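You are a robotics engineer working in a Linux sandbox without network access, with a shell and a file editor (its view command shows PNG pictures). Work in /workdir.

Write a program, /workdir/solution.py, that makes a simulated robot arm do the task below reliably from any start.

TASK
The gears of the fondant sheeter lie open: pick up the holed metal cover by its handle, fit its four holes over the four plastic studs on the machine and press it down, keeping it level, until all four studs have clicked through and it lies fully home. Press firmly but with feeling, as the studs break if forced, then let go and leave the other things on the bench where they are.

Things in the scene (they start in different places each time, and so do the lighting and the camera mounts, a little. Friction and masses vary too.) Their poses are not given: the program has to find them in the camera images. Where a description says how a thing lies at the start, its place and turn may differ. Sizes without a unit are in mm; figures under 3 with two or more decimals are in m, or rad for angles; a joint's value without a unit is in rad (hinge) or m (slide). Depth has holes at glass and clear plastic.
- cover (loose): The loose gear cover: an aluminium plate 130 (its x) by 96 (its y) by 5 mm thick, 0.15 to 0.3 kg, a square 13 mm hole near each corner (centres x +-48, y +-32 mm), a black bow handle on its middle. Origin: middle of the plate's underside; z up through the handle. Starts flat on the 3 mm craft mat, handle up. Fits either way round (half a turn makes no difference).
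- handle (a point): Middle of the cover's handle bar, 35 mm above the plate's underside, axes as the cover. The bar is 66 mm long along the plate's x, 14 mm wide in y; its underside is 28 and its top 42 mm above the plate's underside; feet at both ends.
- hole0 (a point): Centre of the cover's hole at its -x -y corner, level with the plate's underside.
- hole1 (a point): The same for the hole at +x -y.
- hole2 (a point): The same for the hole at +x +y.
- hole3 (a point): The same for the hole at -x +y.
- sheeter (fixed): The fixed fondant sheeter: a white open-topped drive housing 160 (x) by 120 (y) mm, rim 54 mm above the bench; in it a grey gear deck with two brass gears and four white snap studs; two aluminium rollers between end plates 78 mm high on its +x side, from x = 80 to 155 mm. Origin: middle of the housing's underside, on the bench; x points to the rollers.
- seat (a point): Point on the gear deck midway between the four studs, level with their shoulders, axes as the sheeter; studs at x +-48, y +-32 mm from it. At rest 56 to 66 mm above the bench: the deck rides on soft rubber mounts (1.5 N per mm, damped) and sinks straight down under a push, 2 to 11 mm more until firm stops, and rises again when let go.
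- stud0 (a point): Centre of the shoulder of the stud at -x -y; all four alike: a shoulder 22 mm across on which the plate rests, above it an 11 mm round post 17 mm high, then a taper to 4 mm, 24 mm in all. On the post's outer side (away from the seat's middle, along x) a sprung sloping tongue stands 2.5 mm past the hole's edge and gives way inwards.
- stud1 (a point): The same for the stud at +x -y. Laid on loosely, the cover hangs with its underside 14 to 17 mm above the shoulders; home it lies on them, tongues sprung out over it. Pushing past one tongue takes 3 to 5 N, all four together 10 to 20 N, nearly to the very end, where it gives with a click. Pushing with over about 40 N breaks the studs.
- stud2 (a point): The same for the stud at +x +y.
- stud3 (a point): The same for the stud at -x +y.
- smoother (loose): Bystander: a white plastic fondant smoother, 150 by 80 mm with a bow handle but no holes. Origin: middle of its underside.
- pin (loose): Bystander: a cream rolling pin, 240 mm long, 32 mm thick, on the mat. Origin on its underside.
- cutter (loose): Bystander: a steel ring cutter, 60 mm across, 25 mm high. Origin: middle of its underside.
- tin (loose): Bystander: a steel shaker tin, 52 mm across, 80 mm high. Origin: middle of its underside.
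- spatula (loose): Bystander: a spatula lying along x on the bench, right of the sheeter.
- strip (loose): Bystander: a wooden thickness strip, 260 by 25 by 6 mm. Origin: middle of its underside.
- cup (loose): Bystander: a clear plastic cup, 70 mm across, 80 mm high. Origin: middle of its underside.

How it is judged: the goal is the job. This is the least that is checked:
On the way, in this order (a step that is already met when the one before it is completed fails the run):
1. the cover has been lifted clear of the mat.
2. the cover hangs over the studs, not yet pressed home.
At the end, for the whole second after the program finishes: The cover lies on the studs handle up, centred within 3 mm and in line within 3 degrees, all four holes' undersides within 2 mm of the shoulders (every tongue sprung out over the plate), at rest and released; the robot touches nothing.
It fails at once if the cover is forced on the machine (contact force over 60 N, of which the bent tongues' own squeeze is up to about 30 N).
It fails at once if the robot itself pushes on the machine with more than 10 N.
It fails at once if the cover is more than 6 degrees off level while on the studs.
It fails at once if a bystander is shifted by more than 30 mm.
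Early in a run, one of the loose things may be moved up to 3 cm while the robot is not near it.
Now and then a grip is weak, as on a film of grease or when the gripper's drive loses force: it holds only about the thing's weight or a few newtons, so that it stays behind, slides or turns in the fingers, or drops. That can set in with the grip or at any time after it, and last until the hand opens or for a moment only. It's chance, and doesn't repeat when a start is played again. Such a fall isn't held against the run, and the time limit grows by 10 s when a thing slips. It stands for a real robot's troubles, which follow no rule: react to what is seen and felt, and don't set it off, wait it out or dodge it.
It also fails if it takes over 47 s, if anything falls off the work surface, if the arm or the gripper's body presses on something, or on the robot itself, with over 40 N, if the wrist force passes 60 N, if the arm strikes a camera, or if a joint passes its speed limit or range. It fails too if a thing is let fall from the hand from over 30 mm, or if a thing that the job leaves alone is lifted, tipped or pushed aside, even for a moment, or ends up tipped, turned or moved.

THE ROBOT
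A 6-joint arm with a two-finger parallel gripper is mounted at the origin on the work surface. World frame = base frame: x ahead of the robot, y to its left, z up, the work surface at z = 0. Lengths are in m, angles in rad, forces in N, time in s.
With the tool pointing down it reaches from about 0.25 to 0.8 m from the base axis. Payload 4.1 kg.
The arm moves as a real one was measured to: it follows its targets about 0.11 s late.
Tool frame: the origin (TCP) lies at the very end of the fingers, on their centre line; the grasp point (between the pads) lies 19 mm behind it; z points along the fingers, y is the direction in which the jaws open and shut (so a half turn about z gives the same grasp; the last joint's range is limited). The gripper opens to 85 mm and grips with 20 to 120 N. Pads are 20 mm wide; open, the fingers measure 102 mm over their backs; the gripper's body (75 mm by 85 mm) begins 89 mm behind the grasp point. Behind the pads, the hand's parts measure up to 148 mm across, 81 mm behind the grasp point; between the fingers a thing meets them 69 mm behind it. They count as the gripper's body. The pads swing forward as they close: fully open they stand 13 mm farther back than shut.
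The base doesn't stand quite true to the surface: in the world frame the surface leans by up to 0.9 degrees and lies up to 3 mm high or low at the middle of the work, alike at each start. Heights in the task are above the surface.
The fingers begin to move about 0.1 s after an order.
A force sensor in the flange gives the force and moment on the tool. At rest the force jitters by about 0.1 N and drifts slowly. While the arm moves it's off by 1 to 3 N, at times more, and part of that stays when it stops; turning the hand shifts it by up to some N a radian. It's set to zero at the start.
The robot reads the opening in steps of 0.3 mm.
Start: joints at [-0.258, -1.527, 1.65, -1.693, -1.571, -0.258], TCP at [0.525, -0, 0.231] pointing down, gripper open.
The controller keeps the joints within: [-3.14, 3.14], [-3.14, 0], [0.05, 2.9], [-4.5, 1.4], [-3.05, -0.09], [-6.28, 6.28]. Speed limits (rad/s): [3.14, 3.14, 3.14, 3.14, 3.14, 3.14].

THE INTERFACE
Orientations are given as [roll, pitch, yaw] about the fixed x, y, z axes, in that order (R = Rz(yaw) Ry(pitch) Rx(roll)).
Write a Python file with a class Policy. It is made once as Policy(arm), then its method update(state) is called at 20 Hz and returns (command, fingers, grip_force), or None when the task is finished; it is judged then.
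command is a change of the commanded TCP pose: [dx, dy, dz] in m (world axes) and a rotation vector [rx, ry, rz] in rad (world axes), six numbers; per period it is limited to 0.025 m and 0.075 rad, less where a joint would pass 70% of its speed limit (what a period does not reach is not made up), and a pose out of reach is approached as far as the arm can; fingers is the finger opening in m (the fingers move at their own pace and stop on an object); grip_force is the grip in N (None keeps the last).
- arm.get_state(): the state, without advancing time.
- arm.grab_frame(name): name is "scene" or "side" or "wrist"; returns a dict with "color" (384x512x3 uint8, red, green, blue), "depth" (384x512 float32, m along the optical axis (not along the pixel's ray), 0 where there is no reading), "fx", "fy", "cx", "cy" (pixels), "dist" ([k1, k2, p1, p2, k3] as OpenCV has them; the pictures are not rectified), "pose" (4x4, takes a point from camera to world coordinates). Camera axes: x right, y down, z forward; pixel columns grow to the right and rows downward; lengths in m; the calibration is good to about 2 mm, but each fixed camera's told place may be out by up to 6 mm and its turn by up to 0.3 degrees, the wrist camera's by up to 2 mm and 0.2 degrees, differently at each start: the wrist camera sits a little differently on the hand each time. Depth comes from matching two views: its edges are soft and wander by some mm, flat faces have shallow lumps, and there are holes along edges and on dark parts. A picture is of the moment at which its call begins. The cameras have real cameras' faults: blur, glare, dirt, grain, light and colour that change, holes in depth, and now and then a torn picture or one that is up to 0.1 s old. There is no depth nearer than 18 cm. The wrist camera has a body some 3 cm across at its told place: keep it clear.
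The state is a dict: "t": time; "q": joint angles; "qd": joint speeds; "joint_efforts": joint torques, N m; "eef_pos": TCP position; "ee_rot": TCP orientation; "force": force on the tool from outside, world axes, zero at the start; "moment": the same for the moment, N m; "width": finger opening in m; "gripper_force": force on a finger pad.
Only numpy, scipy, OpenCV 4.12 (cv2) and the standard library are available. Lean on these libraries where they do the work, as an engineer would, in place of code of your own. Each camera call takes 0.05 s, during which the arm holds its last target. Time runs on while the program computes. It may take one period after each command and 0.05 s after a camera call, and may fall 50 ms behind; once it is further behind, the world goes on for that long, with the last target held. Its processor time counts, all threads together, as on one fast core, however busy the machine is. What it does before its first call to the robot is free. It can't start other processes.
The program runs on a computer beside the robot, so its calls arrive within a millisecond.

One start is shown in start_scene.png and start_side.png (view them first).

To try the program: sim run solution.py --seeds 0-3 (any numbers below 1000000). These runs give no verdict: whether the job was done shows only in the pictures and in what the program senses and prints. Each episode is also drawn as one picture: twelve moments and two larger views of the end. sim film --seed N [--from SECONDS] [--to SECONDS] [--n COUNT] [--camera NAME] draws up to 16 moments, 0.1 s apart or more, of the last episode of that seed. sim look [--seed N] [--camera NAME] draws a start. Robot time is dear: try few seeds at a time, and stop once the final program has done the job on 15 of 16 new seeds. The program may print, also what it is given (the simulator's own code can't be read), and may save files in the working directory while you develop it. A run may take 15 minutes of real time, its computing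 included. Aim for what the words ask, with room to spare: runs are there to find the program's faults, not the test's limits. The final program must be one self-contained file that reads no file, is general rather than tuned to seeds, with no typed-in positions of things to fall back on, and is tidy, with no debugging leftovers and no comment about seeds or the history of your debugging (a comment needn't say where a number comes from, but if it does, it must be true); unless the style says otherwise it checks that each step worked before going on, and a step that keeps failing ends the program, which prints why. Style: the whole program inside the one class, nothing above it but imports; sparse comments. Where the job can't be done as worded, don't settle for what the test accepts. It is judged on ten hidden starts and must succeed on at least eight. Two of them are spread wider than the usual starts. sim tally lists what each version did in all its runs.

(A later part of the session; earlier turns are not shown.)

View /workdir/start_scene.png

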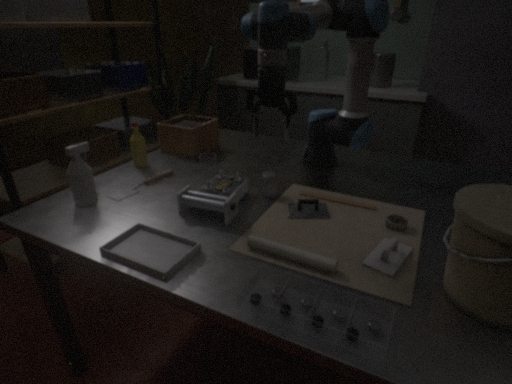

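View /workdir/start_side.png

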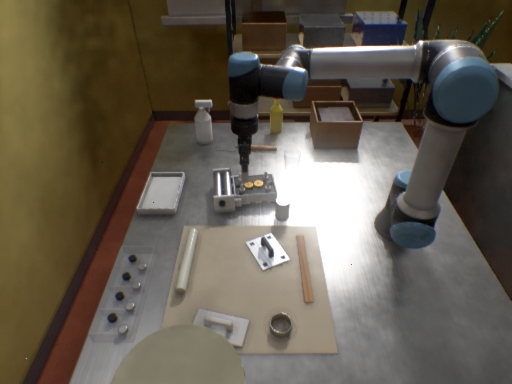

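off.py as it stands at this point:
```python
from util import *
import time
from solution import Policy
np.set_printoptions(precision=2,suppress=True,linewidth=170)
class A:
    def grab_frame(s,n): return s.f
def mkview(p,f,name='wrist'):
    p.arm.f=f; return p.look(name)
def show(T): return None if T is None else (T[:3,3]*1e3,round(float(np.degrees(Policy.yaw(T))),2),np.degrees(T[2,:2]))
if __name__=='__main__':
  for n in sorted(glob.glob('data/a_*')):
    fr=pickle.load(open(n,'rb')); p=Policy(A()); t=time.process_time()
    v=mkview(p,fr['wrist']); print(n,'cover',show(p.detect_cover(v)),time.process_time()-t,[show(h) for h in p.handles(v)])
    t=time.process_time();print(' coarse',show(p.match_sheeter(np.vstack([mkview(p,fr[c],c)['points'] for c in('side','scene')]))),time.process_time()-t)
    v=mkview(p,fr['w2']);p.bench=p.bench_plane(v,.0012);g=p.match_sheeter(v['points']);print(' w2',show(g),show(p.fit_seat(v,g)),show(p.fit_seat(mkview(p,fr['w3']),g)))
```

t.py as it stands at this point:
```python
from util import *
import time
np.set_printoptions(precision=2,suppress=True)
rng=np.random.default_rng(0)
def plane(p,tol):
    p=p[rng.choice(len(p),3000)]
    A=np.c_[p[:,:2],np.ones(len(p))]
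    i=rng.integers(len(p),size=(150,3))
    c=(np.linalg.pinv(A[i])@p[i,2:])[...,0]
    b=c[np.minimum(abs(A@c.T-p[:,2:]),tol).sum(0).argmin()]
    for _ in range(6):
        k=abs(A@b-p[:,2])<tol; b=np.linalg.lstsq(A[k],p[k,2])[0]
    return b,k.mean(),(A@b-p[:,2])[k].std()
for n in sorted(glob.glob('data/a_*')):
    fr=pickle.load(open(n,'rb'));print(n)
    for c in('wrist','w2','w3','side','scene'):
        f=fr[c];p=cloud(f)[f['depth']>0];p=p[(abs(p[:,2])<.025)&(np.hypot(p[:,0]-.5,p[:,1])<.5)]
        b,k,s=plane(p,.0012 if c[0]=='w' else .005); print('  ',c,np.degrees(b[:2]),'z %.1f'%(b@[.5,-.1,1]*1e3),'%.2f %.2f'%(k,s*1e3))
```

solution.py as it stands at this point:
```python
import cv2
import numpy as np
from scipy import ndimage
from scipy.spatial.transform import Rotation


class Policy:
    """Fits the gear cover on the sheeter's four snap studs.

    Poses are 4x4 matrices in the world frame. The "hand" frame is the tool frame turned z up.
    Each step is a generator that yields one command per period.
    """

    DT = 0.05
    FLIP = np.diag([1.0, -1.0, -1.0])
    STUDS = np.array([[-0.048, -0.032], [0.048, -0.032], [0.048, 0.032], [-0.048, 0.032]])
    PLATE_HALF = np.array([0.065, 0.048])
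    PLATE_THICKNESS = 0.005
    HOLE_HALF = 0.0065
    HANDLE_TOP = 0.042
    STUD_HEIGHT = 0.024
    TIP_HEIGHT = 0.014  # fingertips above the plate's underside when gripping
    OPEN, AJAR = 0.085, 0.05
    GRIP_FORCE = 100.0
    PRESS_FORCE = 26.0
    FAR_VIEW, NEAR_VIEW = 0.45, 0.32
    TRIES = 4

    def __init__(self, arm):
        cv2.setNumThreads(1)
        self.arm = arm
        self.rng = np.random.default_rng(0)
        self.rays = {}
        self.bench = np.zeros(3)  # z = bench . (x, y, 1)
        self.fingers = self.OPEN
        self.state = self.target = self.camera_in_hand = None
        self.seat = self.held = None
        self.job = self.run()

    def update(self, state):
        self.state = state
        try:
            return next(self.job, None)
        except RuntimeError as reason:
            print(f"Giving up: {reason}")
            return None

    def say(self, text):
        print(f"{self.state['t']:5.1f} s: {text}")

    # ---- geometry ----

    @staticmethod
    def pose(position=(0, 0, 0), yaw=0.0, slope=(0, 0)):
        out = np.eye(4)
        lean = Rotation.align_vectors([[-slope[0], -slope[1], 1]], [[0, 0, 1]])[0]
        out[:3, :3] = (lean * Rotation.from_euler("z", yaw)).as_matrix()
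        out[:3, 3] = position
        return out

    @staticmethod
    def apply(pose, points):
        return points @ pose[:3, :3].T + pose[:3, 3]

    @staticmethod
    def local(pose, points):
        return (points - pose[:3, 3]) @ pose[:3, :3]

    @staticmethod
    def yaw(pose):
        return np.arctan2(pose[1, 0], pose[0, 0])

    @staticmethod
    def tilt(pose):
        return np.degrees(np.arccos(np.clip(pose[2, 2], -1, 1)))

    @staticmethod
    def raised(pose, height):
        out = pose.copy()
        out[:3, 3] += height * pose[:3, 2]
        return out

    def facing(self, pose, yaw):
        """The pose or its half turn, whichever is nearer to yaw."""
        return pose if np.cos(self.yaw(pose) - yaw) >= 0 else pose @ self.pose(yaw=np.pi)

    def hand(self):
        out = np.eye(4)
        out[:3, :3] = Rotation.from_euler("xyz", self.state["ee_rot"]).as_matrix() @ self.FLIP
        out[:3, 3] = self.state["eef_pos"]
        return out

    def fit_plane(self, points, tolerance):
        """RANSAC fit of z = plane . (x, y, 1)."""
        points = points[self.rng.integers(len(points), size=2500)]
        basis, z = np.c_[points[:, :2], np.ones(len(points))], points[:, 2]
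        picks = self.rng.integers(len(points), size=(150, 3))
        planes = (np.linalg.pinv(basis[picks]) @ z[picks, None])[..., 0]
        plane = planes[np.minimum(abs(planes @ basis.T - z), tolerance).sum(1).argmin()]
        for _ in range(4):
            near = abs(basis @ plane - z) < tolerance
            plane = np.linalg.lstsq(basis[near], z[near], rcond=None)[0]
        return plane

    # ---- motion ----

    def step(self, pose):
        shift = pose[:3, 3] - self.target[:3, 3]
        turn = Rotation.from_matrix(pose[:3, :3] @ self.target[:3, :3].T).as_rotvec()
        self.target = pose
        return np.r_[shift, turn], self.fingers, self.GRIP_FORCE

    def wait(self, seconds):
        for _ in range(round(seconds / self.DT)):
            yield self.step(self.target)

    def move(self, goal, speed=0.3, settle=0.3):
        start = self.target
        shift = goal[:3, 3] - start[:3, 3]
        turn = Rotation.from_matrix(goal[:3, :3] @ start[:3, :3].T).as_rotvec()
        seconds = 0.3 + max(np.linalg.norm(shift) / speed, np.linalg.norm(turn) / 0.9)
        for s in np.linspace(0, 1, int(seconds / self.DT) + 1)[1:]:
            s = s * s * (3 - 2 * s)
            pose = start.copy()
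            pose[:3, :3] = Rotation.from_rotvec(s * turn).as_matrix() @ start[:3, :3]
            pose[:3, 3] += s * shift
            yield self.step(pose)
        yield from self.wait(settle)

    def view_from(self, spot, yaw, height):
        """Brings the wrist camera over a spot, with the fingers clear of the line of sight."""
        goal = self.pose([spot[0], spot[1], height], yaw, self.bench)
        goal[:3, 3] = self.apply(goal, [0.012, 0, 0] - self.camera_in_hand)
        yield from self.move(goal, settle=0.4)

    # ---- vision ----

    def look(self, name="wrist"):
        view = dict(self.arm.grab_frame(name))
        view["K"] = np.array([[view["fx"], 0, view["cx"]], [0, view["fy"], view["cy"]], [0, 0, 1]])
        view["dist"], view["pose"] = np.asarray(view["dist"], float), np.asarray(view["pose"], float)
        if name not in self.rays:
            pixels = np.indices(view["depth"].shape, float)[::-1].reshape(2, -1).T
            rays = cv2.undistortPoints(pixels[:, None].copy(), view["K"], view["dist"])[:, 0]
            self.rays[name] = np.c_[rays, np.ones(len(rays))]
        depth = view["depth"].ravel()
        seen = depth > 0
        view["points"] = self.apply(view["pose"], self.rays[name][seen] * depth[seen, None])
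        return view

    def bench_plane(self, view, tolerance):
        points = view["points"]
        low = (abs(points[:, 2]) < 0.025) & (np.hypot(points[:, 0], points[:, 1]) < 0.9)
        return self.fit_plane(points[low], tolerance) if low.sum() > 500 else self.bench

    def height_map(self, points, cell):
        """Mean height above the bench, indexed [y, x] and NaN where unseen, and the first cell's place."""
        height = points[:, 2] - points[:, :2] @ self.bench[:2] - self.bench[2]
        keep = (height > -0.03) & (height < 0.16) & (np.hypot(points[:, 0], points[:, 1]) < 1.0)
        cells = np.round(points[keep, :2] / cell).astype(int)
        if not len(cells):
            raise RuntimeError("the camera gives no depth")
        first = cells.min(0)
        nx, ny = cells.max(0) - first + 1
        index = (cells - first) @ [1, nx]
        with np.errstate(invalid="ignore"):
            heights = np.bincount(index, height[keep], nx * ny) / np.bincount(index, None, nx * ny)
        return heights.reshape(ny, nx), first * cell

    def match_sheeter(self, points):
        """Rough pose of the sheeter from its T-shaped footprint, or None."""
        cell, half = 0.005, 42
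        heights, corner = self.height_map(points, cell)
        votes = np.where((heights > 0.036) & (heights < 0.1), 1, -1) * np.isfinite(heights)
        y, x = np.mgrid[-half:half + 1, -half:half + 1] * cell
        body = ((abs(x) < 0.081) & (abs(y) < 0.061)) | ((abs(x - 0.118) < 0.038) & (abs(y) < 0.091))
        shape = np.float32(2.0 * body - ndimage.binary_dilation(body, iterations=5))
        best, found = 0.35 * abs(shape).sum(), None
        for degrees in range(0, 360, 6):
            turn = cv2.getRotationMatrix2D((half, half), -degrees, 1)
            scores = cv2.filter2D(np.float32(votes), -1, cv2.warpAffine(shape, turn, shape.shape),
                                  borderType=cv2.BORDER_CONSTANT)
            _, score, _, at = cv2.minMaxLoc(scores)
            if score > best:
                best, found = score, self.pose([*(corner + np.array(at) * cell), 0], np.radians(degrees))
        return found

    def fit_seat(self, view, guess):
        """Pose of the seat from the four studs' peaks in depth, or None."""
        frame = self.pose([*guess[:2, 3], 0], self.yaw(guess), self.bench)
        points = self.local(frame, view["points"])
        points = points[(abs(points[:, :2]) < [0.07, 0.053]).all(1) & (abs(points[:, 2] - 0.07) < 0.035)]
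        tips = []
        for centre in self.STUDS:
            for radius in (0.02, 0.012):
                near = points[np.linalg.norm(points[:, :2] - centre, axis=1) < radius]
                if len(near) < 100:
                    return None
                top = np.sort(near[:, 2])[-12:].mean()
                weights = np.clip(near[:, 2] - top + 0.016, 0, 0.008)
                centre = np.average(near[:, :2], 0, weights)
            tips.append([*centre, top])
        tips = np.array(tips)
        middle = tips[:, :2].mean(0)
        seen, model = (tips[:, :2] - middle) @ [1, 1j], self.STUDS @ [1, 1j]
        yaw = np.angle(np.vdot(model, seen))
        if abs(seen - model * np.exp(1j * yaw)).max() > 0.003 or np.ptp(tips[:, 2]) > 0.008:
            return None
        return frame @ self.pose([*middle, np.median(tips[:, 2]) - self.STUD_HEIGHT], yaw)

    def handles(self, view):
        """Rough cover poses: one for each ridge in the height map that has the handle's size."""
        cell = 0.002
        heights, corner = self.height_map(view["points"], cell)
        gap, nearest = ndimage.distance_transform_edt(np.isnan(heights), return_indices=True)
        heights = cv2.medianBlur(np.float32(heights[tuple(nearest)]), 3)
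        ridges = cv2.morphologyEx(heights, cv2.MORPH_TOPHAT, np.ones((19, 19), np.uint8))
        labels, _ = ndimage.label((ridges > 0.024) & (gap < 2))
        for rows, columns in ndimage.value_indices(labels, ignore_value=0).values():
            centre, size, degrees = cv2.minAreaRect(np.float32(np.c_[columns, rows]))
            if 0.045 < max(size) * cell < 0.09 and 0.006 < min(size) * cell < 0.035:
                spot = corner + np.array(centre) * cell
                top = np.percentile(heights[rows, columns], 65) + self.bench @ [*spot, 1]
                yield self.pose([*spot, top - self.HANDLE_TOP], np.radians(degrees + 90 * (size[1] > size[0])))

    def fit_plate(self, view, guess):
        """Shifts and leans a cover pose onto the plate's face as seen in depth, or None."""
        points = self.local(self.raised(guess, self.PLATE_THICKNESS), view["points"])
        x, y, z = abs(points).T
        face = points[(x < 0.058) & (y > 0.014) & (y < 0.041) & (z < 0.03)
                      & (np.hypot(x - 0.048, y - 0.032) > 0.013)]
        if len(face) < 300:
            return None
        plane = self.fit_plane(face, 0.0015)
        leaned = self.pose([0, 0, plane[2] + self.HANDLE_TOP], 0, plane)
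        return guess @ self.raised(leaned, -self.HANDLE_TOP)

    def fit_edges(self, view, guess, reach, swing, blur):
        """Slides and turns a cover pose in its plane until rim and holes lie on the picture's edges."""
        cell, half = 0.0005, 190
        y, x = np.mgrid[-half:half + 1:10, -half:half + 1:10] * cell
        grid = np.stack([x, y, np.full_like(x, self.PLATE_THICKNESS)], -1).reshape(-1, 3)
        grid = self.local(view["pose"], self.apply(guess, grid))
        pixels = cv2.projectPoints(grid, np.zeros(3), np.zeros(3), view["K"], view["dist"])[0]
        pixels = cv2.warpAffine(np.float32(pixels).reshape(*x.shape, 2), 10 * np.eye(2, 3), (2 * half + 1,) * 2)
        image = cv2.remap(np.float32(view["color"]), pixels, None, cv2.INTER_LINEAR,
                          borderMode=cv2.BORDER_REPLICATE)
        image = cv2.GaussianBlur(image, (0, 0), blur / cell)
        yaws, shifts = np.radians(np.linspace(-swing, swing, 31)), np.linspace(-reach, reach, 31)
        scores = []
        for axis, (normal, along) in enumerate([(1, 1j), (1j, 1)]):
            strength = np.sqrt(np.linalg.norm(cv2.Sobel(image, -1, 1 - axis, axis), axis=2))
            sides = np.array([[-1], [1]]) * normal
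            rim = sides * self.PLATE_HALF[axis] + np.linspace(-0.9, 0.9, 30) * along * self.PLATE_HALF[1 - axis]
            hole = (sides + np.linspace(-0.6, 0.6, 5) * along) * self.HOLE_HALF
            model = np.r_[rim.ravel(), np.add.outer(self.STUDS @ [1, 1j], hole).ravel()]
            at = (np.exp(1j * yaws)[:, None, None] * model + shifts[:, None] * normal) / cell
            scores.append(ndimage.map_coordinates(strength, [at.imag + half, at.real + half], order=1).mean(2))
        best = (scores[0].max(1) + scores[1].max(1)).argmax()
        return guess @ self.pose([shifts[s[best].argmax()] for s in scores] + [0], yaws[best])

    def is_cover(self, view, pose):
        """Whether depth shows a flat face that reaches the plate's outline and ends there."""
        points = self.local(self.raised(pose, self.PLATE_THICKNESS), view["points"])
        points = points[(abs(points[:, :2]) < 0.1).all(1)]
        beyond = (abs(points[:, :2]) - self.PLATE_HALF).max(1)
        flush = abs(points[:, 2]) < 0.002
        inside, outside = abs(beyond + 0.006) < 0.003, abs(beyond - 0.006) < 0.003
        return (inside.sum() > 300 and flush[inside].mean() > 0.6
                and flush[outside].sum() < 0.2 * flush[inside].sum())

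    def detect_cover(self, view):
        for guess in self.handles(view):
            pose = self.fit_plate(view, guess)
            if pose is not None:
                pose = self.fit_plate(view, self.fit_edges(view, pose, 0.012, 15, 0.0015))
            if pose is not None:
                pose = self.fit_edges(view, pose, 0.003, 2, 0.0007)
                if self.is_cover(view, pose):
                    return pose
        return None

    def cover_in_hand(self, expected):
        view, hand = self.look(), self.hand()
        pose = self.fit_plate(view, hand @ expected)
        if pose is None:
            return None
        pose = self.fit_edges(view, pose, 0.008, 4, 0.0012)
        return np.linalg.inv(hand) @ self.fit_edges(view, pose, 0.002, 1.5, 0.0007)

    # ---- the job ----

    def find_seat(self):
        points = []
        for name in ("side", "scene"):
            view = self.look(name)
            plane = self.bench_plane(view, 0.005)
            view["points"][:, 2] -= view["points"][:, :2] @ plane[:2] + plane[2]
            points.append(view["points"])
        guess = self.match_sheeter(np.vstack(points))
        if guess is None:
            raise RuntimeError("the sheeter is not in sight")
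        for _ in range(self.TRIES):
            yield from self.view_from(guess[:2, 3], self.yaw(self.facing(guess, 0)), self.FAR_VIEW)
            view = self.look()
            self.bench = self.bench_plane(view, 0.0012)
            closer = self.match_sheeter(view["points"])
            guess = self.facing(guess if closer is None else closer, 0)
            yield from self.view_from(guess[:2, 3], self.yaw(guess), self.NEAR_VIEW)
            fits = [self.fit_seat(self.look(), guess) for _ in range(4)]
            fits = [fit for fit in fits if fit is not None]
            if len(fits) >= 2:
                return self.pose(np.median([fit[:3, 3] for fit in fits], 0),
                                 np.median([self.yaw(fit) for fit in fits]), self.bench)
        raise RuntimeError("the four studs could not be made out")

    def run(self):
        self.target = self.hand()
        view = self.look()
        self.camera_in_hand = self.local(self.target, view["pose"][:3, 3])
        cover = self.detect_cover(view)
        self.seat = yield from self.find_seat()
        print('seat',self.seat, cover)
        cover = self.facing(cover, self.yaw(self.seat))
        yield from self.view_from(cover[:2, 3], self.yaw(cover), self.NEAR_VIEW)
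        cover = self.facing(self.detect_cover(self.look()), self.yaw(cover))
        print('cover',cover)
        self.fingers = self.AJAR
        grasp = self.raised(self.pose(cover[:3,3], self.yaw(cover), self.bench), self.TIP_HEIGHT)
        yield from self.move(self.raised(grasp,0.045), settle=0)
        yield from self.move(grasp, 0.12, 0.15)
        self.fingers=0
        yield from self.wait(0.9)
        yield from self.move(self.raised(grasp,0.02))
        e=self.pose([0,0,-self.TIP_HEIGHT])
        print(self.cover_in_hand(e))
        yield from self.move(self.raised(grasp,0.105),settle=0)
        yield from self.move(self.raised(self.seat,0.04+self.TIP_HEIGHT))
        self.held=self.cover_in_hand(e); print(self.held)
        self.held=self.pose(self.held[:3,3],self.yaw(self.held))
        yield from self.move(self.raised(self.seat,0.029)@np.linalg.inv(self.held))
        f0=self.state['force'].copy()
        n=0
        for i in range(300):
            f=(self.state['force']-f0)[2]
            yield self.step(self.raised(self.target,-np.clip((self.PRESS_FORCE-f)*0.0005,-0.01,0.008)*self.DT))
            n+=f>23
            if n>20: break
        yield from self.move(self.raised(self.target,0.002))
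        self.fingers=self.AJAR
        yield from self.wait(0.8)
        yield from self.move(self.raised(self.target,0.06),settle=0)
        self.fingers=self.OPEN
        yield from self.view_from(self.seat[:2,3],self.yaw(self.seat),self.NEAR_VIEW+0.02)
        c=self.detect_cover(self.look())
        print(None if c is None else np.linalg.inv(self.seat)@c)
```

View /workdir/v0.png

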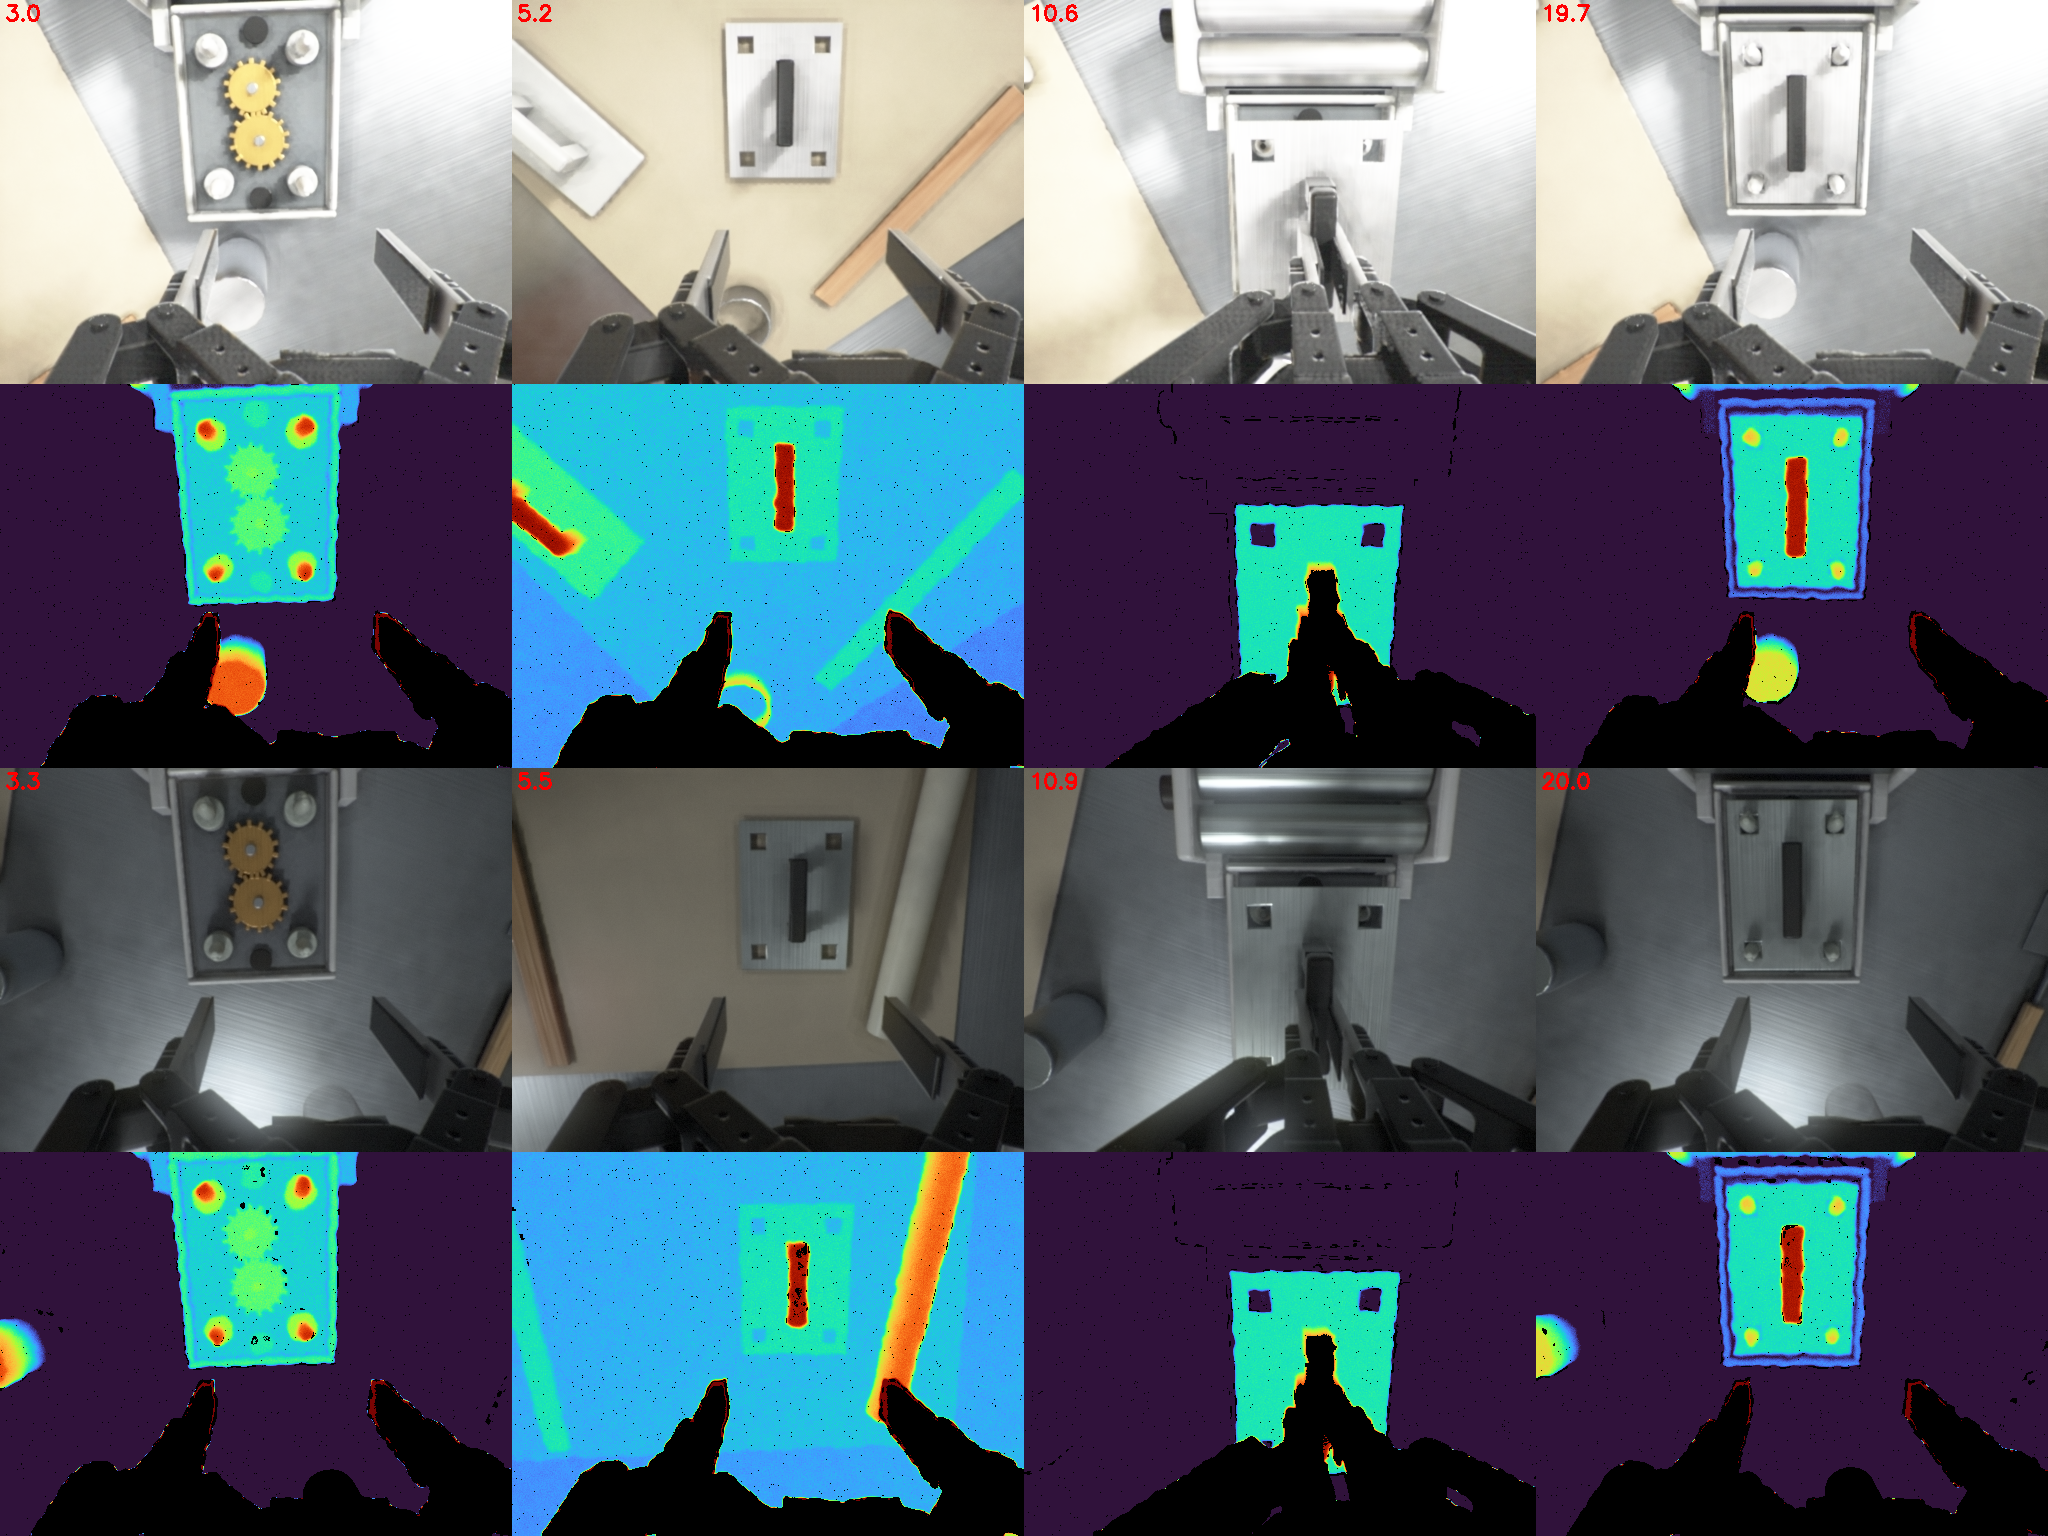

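```bash
cd /workdir; cat > ed.py <<'E'
s=open('solution.py').read()
def rep(a,b):
    global s
    assert s.count(a)==1,a
    s=s.replace(a,b)
def between(a,b,new):
    global s
    i=s.index(a); j=s.index(b,i) if b else len(s)
    s=s[:i]+new+s[j:]
between("    PRESS_FORCE =","    def __init__",'''    TOUCH_FORCE, PRESS_FORCE, MAX_FORCE = 5.0, 25.0, 29.0
    CARRY_HEIGHT = 0.05  # plate's underside above the seat
    FAR_VIEW, NEAR_VIEW = 0.45, 0.335
    TRIES = 3
    GRIPS = 6

''')
rep("        self.seat = self.held = None\n","        self.seat = None\n        self.held = None  # the cover's pose in the hand frame\n        self.tare = np.zeros(3)\n")
rep('''    def fit_plane(''','''    def force(self):
        return self.state["force"] - self.tare

    def hole_heights(self, cover):
        return self.local(self.seat, self.apply(cover, np.c_[self.STUDS, np.zeros(4)]))[:, 2]

    def on_studs(self, cover):
        offset = np.linalg.inv(self.seat) @ self.facing(cover, self.yaw(self.seat))
        return (np.linalg.norm(offset[:2, 3]) < 0.005 and abs(self.yaw(offset)) < 0.07
                and self.hole_heights(cover).max() < self.STUD_HEIGHT - 0.003)

    def fit_plane(''')
rep('''settle=0.3):
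        start = self.target
''','''settle=0.3, limit=25.0):
        """Smooth straight move. Stops and returns False if the force changes by more than limit."""
        start, before = self.target, np.array(self.state["force"])
''')
rep('''            yield self.step(pose)
        yield from self.wait(settle)
''','''            yield self.step(pose)
            if np.linalg.norm(self.state["force"] - before) > limit:
                yield self.step(self.hand())
                yield from self.wait(0.3)
                return False
        yield from self.wait(settle)
        return True
''')
between("        self.target = pose\n","        return np.r_",'''        shift *= 0.024 / max(np.linalg.norm(shift), 0.024)
        turn *= 0.072 / max(np.linalg.norm(turn), 0.072)
        self.target = self.displaced(self.target, shift, turn)
''')
between("            pose = start.copy()","            if np.linalg.norm(self.state","            yield self.step(self.displaced(start, s * shift, s * turn))\n")
rep('''    def facing(''','''    @staticmethod
    def displaced(pose, shift, turn=(0, 0, 0)):
        out = pose.copy()
        out[:3, :3] = Rotation.from_rotvec(turn).as_matrix() @ pose[:3, :3]
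        out[:3, 3] += shift
        return out

    def facing(''')
rep("[0.012, 0, 0] - self.camera_in_hand)","[0.018, 0, 0] - self.camera_in_hand[:3, 3])")
between("    def bench_plane","    def height_map",'''    def bench_plane(self, view, tolerance):
        cell = 0.015
        heights, corner = self.height_map(view["points"], cell)
        rows, columns = np.nonzero(abs(heights) < 0.025)
        if len(rows) < 100:
            return self.bench
        cells = np.c_[corner + np.c_[columns, rows] * cell, heights[rows, columns]]
        return self.bench + self.fit_plane(cells, tolerance)

''')
between("        labels, _ = ndimage.label((ridges","    def fit_plate",'''        ridge, eye = (ridges > 0.024) & (gap < 2), view["pose"][:3, 3]
        rise = self.HANDLE_TOP - self.PLATE_THICKNESS
        # In dim light the black handle may show only as a hole in the depth.
        for mask in (ridge, ndimage.binary_opening(ridge | (gap > 0))):
            for cells in ndimage.value_indices(ndimage.label(mask)[0], ignore_value=0).values():
                centre, size, degrees = cv2.minAreaRect(np.float32(np.c_[cells[1], cells[0]]))
                if not (0.045 < max(size) * cell < 0.095 and 0.006 < min(size) * cell < 0.04):
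                    continue
                spot, top = corner + np.array(centre) * cell, np.percentile(heights[cells], 65)
                if mask is not ridge:
                    floor = np.median(heights[cells] - ridges[cells])
                    spot, top = spot + (eye[:2] - spot) * rise / (eye[2] - floor), floor + rise
                yield self.pose([*spot, top + self.bench @ [*spot, 1] - self.HANDLE_TOP],
                                np.radians(degrees + 90 * (size[1] > size[0])))

''')
rep("lie on the picture's edges","lie on colour and depth edges")
rep('''        image = cv2.remap(np.float32(view["color"]), pixels, None, cv2.INTER_LINEAR,
                          borderMode=cv2.BORDER_REPLICATE)
''','''        drop = np.zeros(view["depth"].shape, np.float32)
        drop[view["depth"] > 0] = self.PLATE_THICKNESS - self.local(guess, view["points"])[:, 2]
        drop = 40 * np.clip(cv2.medianBlur(drop, 3) / 0.01, 0.1, 1)
        image = cv2.remap(np.dstack([view["color"], drop]), pixels, None, cv2.INTER_LINEAR,
                          borderMode=cv2.BORDER_REPLICATE)
''')
between("    def detect_cover","        for guess in self.handles","    def detect_cover(self):\n        view = self.look()\n")
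between("    def cover_in_hand",None,'''    def cover_in_hand(self, edges=True):
        """The cover's pose in the hand frame, or None. Without edges only height and lean are measured."""
        view = self.look()
        hand = view["pose"] @ np.linalg.inv(self.camera_in_hand)
        pose = self.fit_plate(view, hand @ self.held)
        if pose is None:
            return None
        if edges:
            pose = self.fit_edges(view, self.fit_edges(view, pose, 0.012, 3, 0.0012), 0.002, 1, 0.0007)
        return np.linalg.inv(hand) @ pose

    def confirmed(self, measure):
        """Repeats a pose measurement until two pictures agree, else gives None."""
        earlier = []
        for _ in range(4):
            pose = measure()
            if pose is None:
                continue
            for other in earlier:
                other = self.facing(other, self.yaw(pose))
                shift = other[:3, 3] - pose[:3, 3]
                turn = Rotation.from_matrix(other[:3, :3] @ pose[:3, :3].T).as_rotvec()
                if np.linalg.norm(shift) < 0.0015 and np.linalg.norm(turn) < 0.03:
                    return self.displaced(pose, shift / 2, turn / 2)
            earlier.append(pose)
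        return None

    # ---- finding things ----

    def find_sheeter(self):
        points = []
        for _ in range(self.TRIES):
            for name in ("side", "scene"):
                view = self.look(name)
                plane = self.bench_plane(view, 0.004)
                view["points"][:, 2] -= view["points"][:, :2] @ plane[:2] + plane[2]
                points.append(view["points"])
            sheeter = self.match_sheeter(np.vstack(points))
            if sheeter is not None:
                return sheeter
        raise RuntimeError("the sheeter is not in sight")

    def find_seat(self, guess):
        for _ in range(self.TRIES):
            yield from self.view_from(guess[:2, 3], self.yaw(self.facing(guess, 0)), self.FAR_VIEW)
            view = self.look()
            self.bench = self.bench_plane(view, 0.0005)
            closer = self.match_sheeter(view["points"])
            guess = self.facing(guess if closer is None else closer, 0)
            yield from self.view_from(guess[:2, 3], self.yaw(guess), self.NEAR_VIEW)
            seat = self.confirmed(lambda: self.fit_seat(self.look(), guess))
            if seat is not None:
                return seat
        raise RuntimeError("the four studs could not be made out")

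    def find_cover(self, guess, around):
        """Measures the cover from close above the guess; failing that, searches from high up."""
        search = [around + shift for shift in 0.15 * np.array([[0, 0], [0, 1], [0, -1], [0.7, 0], [-0.5, 0]])]
        for _ in range(2 * len(search) + 1):
            if guess is not None:
                guess = self.facing(guess, self.yaw(self.seat))
                height = self.NEAR_VIEW + max(0, guess[2, 3] - self.seat[2, 3])
                yield from self.view_from(guess[:2, 3], self.yaw(guess), height)
                cover = self.confirmed(self.detect_cover)
                if cover is not None and np.linalg.norm(cover[:2, 3] - guess[:2, 3]) < 0.035:
                    return self.facing(cover, self.yaw(guess))
                guess = cover
            elif search:
                yield from self.view_from(search.pop(0), 0, self.FAR_VIEW)
                guess = self.detect_cover()
        raise RuntimeError("no cover lying handle up could be found")

    # ---- handling the cover ----

    def hand_empty(self):
        return self.state["width"] < 0.004

    def grip_is_firm(self):
        return 0.004 < self.state["width"] < 0.017 and self.state["gripper_force"] > self.GRIP_FORCE / 2

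    def has_shifted(self, before, now):
        change = np.linalg.inv(before) @ now
        return abs(change[2, 3]) > 0.0025 or self.tilt(change) > 2

    def measure_hold(self):
        """Updates the cover's pose in the hand; the flat pads leave it no roll or yaw."""
        pose = None if self.hand_empty() else self.confirmed(self.cover_in_hand)
        if pose is not None:
            self.held = self.pose(pose[:3, 3], 0, [pose[2, 0] / pose[0, 0], 0])
        return pose is not None

    def grip(self, cover):
        if self.tilt(cover) > 50:
            raise RuntimeError("the cover stands too steeply to be gripped")
        # The pads centre the handle, so a sideways offset seen in an earlier grip is the camera's error.
        self.held = self.pose([0, 0 if self.held is None else np.clip(self.held[1, 3], -0.003, 0.003),
                               -self.TIP_HEIGHT])
        grasp = cover @ np.linalg.inv(self.held)
        self.fingers = self.AJAR
        if not ((yield from self.move(self.raised(grasp, 0.045), settle=0.1))
                and (yield from self.move(grasp, 0.1, 0.2, limit=8))):
            return False
        self.tare = np.array(self.state["force"])
        self.fingers = 0.0
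        yield from self.wait(0.7)
        return self.grip_is_firm() and self.measure_hold()

    def lift(self, cover):
        """Lifts the cover a little, and sets it back if it does not come along firmly."""
        before = self.held
        yield from self.move(self.displaced(self.target, [0, 0, 0.015]), 0.1, 0.2)
        seen = self.measure_hold()
        if seen and self.grip_is_firm() and not self.has_shifted(before, self.held):
            return True
        if seen:
            yield from self.set_down(cover)
        return False

    def set_down(self, place):
        gap = (self.target @ self.held)[2, 3] - place[2, 3]
        yield from self.move(self.displaced(self.target, [0, 0, -max(gap, 0)]), 0.1, 0.2, limit=10)

    def carry(self, place):
        """Carries the cover, above the studs' tips, to hang level over a place."""
        height = self.seat[2, 3] + self.CARRY_HEIGHT
        climb = self.CARRY_HEIGHT - self.hole_heights(self.target @ self.held).min()
        goal = self.raised(place, height - place[2, 3]) @ np.linalg.inv(self.held)
        return ((yield from self.move(self.displaced(self.target, [0, 0, climb]), 0.2, 0))
                and not self.hand_empty() and (yield from self.move(goal)) and self.measure_hold())

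    def push(self, force, dwell):
        """Feeds the cover down, yielding sideways, until it has borne force for dwell seconds.

        Returns False if it slips in the fingers or never meets that force.
        """
        borne = 0.0
        for tick in range(round(8 / self.DT)):
            load = self.force() @ self.seat[:3, :3]
            borne = borne + self.DT if load[2] > force else 0.0
            if borne > dwell:
                return True
            if self.hand_empty() or self.hole_heights(self.hand() @ self.held).mean() < -0.02:
                return False
            if tick % 3 == 0:
                now = self.cover_in_hand(edges=False)
                if now is not None and self.has_shifted(self.held, now):
                    return False
            sideways = np.clip(0.00025 * (load[:2] - np.clip(load[:2], -2, 2)), -0.002, 0.002)
            down = np.clip(0.0005 * (max(force, self.PRESS_FORCE) + 1.5 - load[2]), -0.008, 0.008)
            yield self.step(self.displaced(self.target, self.seat[:3, :3] @ [*sideways, -down] * self.DT))
        return False

    def hang(self):
        """Lowers the cover until it rests on the tongues with a stud in every hole."""
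        for _ in range(self.TRIES):
            above = self.raised(self.seat, self.STUD_HEIGHT + 0.003) @ np.linalg.inv(self.held)
            yield from self.move(above, 0.1)
            self.tare = np.array(self.state["force"])
            yield from self.push(self.TOUCH_FORCE, 0)
            yield from self.wait(0.2)
            if not self.measure_hold():
                return False
            if self.on_studs(self.hand() @ self.held):
                return True
        return False

    def press(self, force):
        """Levels the hanging cover, presses it through the clicks onto the stops, and eases off."""
        level = self.raised(self.seat, self.hole_heights(self.target @ self.held).mean())
        level[:2, 3] = (self.target @ self.held)[:2, 3]
        yield from self.move(level @ np.linalg.inv(self.held), 0.01, 0, limit=15)
        pressed = yield from self.push(force, 0.3)
        for _ in range(round(1.5 / self.DT)):
            if self.force()[2] < self.TOUCH_FORCE:
                break
            yield self.step(self.displaced(self.target, 0.012 * self.DT * self.seat[:3, 2]))
        return pressed

    def release(self):
        self.fingers = self.AJAR
        yield from self.wait(0.5)
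        for _ in range(round(2 / self.DT)):
            if self.state["width"] > self.AJAR - 0.01:
                break
            yield self.step(self.target)
        else:
            raise RuntimeError("the fingers do not open")
        yield from self.move(self.raised(self.target, 0.055), settle=0)
        self.fingers = self.OPEN

    def attempt(self, cover, force):
        """Takes the job as far as one grip allows. Returns the trouble, if any, and where the cover should be."""
        if not (yield from self.grip(cover)):
            return "no firm grip on the handle", cover
        if not self.on_studs(cover):
            if not (yield from self.lift(cover)):
                return "the cover slipped on lifting", cover
            lifted = self.held
            if not ((yield from self.carry(self.seat)) and (yield from self.hang())):
                yield from self.wait(0.3)
                if self.hand_empty():
                    return "the cover dropped", None
                yield from self.carry(cover)
                yield from self.set_down(cover)
                return "the cover would not go over the studs", cover
            if self.has_shifted(lifted, self.held) or not self.grip_is_firm():
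                return "the cover slipped on the way", self.seat
        if not (yield from self.press(force)):
            return "the cover slipped under the press", self.seat
        return None, self.seat

    def run(self):
        self.target = self.hand()
        self.camera_in_hand = np.linalg.inv(self.target) @ self.look()["pose"]
        guess, around = self.detect_cover(), self.target[:2, 3]
        self.seat = yield from self.find_seat(self.find_sheeter())
        cover = yield from self.find_cover(guess, around)
        force = self.PRESS_FORCE
        for _ in range(self.GRIPS):
            trouble, guess = yield from self.attempt(cover, force)
            around = (cover[:2, 3] + self.target[:2, 3]) / 2
            yield from self.release()
            cover = yield from self.find_cover(guess, around)
            if trouble is None:
                # The seat was measured unloaded, so a cover that is home reads a little below it.
                gaps = self.hole_heights(cover)
                if self.on_studs(cover) and gaps.max() < 0.001:
                    self.say(f"the cover is home, holes at {np.round(1000 * gaps, 1)} mm")
                    return
                trouble, force = "the cover is not home after pressing", self.MAX_FORCE
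            self.say(trouble)
        raise RuntimeError(f"after {self.GRIPS} grips, {trouble}")
''')
open('solution.py','w').write(s)
E
python3 ed.py; cat > t.py <<'E'
from off import *
for n in sorted(glob.glob('data/a_*')):
    fr=pickle.load(open(n,'rb')); p=Policy(A())
    print([np.degrees(p.bench_plane(mkview(p,fr[c]),.0005)[:2]) for c in('wrist','w2','w3')])
for n in sorted(glob.glob('data/r_*')):
    d=pickle.load(open(n,'rb'));F=d['frames'];p=Policy(A());p.bench=p.bench_plane(mkview(p,F[3][2]),.0005);print(n,np.degrees(p.bench[:2]))
    p.state=F[0][1];p.camera_in_hand=np.linalg.inv(p.hand())@F[0][2]['pose'];p.held=p.pose([0,0,-.014])
    for i in (4,5,6,7): print('  seat',show(p.fit_seat(mkview(p,F[i][2]),d['seat'])))
    for i in (0,8,11):
        f=F[i][2];p.arm.f=f;c=p.detect_cover();print('  cov',show(c))
        L=p.local(c,cloud(f));g=dict(f);g['depth']=np.where((abs(L[...,0])<.04)&(abs(L[...,1])<.02)&(L[...,2]>.009),0,f['depth']);p.arm.f=g;print('   nohandle',show(p.detect_cover()))
    for i in (9,10): p.arm.f=F[i][2];print('  hand',show(p.cover_in_hand()))
E
export OPENBLAS_NUM_THREADS=1; python3 t.py
```

```text
[array([ 0.2 , -0.12]), array([ 0.15, -0.08]), array([ 0.11, -0.06])]
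[array([ 0.28, -0.2 ]), array([ 0.21, -0.11]), array([ 0.18, -0.11])]
[array([ 0.26, -0.26]), array([ 0.2, -0.2]), array([ 0.2 , -0.19])]
[array([ 0.22, -0.11]), array([ 0.15, -0.08]), array([ 0.13, -0.05])]
[array([ 0.22, -0.01]), array([0.17, 0.04]), array([0.12, 0.07])]
[array([ 0.19, -0.1 ]), array([ 0.15, -0.02]), array([ 0.13, -0.01])]
data/r_12104.pkl [ 0.14 -0.05]
  seat (array([ 532.06, -229.  ,   63.41]), 20.8, array([ 0.12, -0.1 ]))
  seat (array([ 532.03, -228.98,   63.25]), 20.81, array([ 0.12, -0.1 ]))
  seat (array([ 531.94, -229.01,   63.19]), 20.81, array([ 0.12, -0.1 ]))
  seat (array([ 531.97, -228.83,   63.36]), 20.69, array([ 0.12, -0.1 ]))
  cov (array([569.95, 167.29,   7.16]), 86.99, array([-0.42, -0.23]))
   nohandle (array([570.06, 167.35,   7.14]), 87.0, array([-0.4 , -0.18]))
  cov (array([593.55, 155.57,   7.59]), 86.88, array([-0.28, -0.28]))
   nohandle (array([593.45, 155.6 ,   7.61]), 87.15, array([-0.14, -0.34]))
  cov (array([ 531.57, -229.51,   61.3 ]), 20.96, array([ 0.17, -0.18]))
   nohandle (array([ 531.59, -229.41,   61.31]), 21.04, array([ 0.14, -0.17]))
  hand (array([  0.51,   0.93, -14.63]), 0.4, array([-0.22, -0.18]))
  hand (array([  0.46,   1.16, -14.6 ]), -0.13, array([-0.28, -0.24]))
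data/r_38591.pkl [ 0.12 -0.06]
  seat (array([ 450.02, -336.97,   60.2 ]), -18.69, array([ 0.13, -0.02]))
  seat (array([ 450.05, -336.76,   60.18]), -18.75, array([ 0.13, -0.02]))
  seat (array([ 450.12, -337.02,   60.22]), -18.68, array([ 0.13, -0.02]))
  seat (array([ 450.14, -336.98,   60.17]), -18.79, array([ 0.13, -0.02]))
  cov (array([566.05, 144.09,   4.06]), 152.53, array([-0.29,  0.11]))
   nohandle (array([565.98, 143.68,   4.02]), 152.44, array([-0.26,  0.21]))
  cov (array([581.03, 155.09,   5.2 ]), 152.45, array([-0.41,  0.24]))
   nohandle (array([580.84, 154.89,   5.18]), 152.44, array([-0.39,  0.2 ]))
  cov (array([ 449.44, -337.58,   58.48]), 161.43, array([-0.28,  0.08]))
   nohandle (array([ 449.51, -337.55,   58.48]), 161.3, array([-0.19,  0.08]))
  hand (array([  0.06,  -0.93, -13.95]), -0.2, array([ 0.08, -0.17]))
  hand (array([  0.1 ,  -0.92, -13.93]), -0.2, array([ 0.14, -0.16]))
data/r_48435.pkl [0.19 0.09]
  seat (array([ 522.95, -150.05,   64.19]), -22.18, array([0.14, 0.16]))
  seat (array([ 522.84, -149.95,   64.1 ]), -22.12, array([0.14, 0.16]))
  seat (array([ 522.75, -150.03,   64.03]), -22.18, array([0.14, 0.16]))
  seat (array([ 522.74, -150.18,   64.24]), -22.07, array([0.14, 0.16]))
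  cov (array([502.66, 229.39,   7.01]), 141.24, array([-0.36, -0.16]))
   nohandle (array([502.64, 229.23,   7.04]), 141.26, array([-0.39, -0.16]))
  cov (array([506.49, 213.67,   7.21]), 141.19, array([-0.25, -0.02]))
   nohandle (array([606.58, 393.7 ,   9.59]), 7.0, array([ 0.49, -0.36]))
  cov (array([ 522.39, -150.17,   62.65]), 157.5, array([-0.17,  0.04]))
   nohandle (array([ 522.3 , -150.15,   62.64]), 157.38, array([-0.22, -0.06]))
  hand (array([ -0.22,  -0.99, -14.86]), 0.2, array([ 0.25, -0.25]))
  hand (array([  9.78,  -0.95, -14.85]), 0.2, array([ 0.24, -0.2 ]))
```

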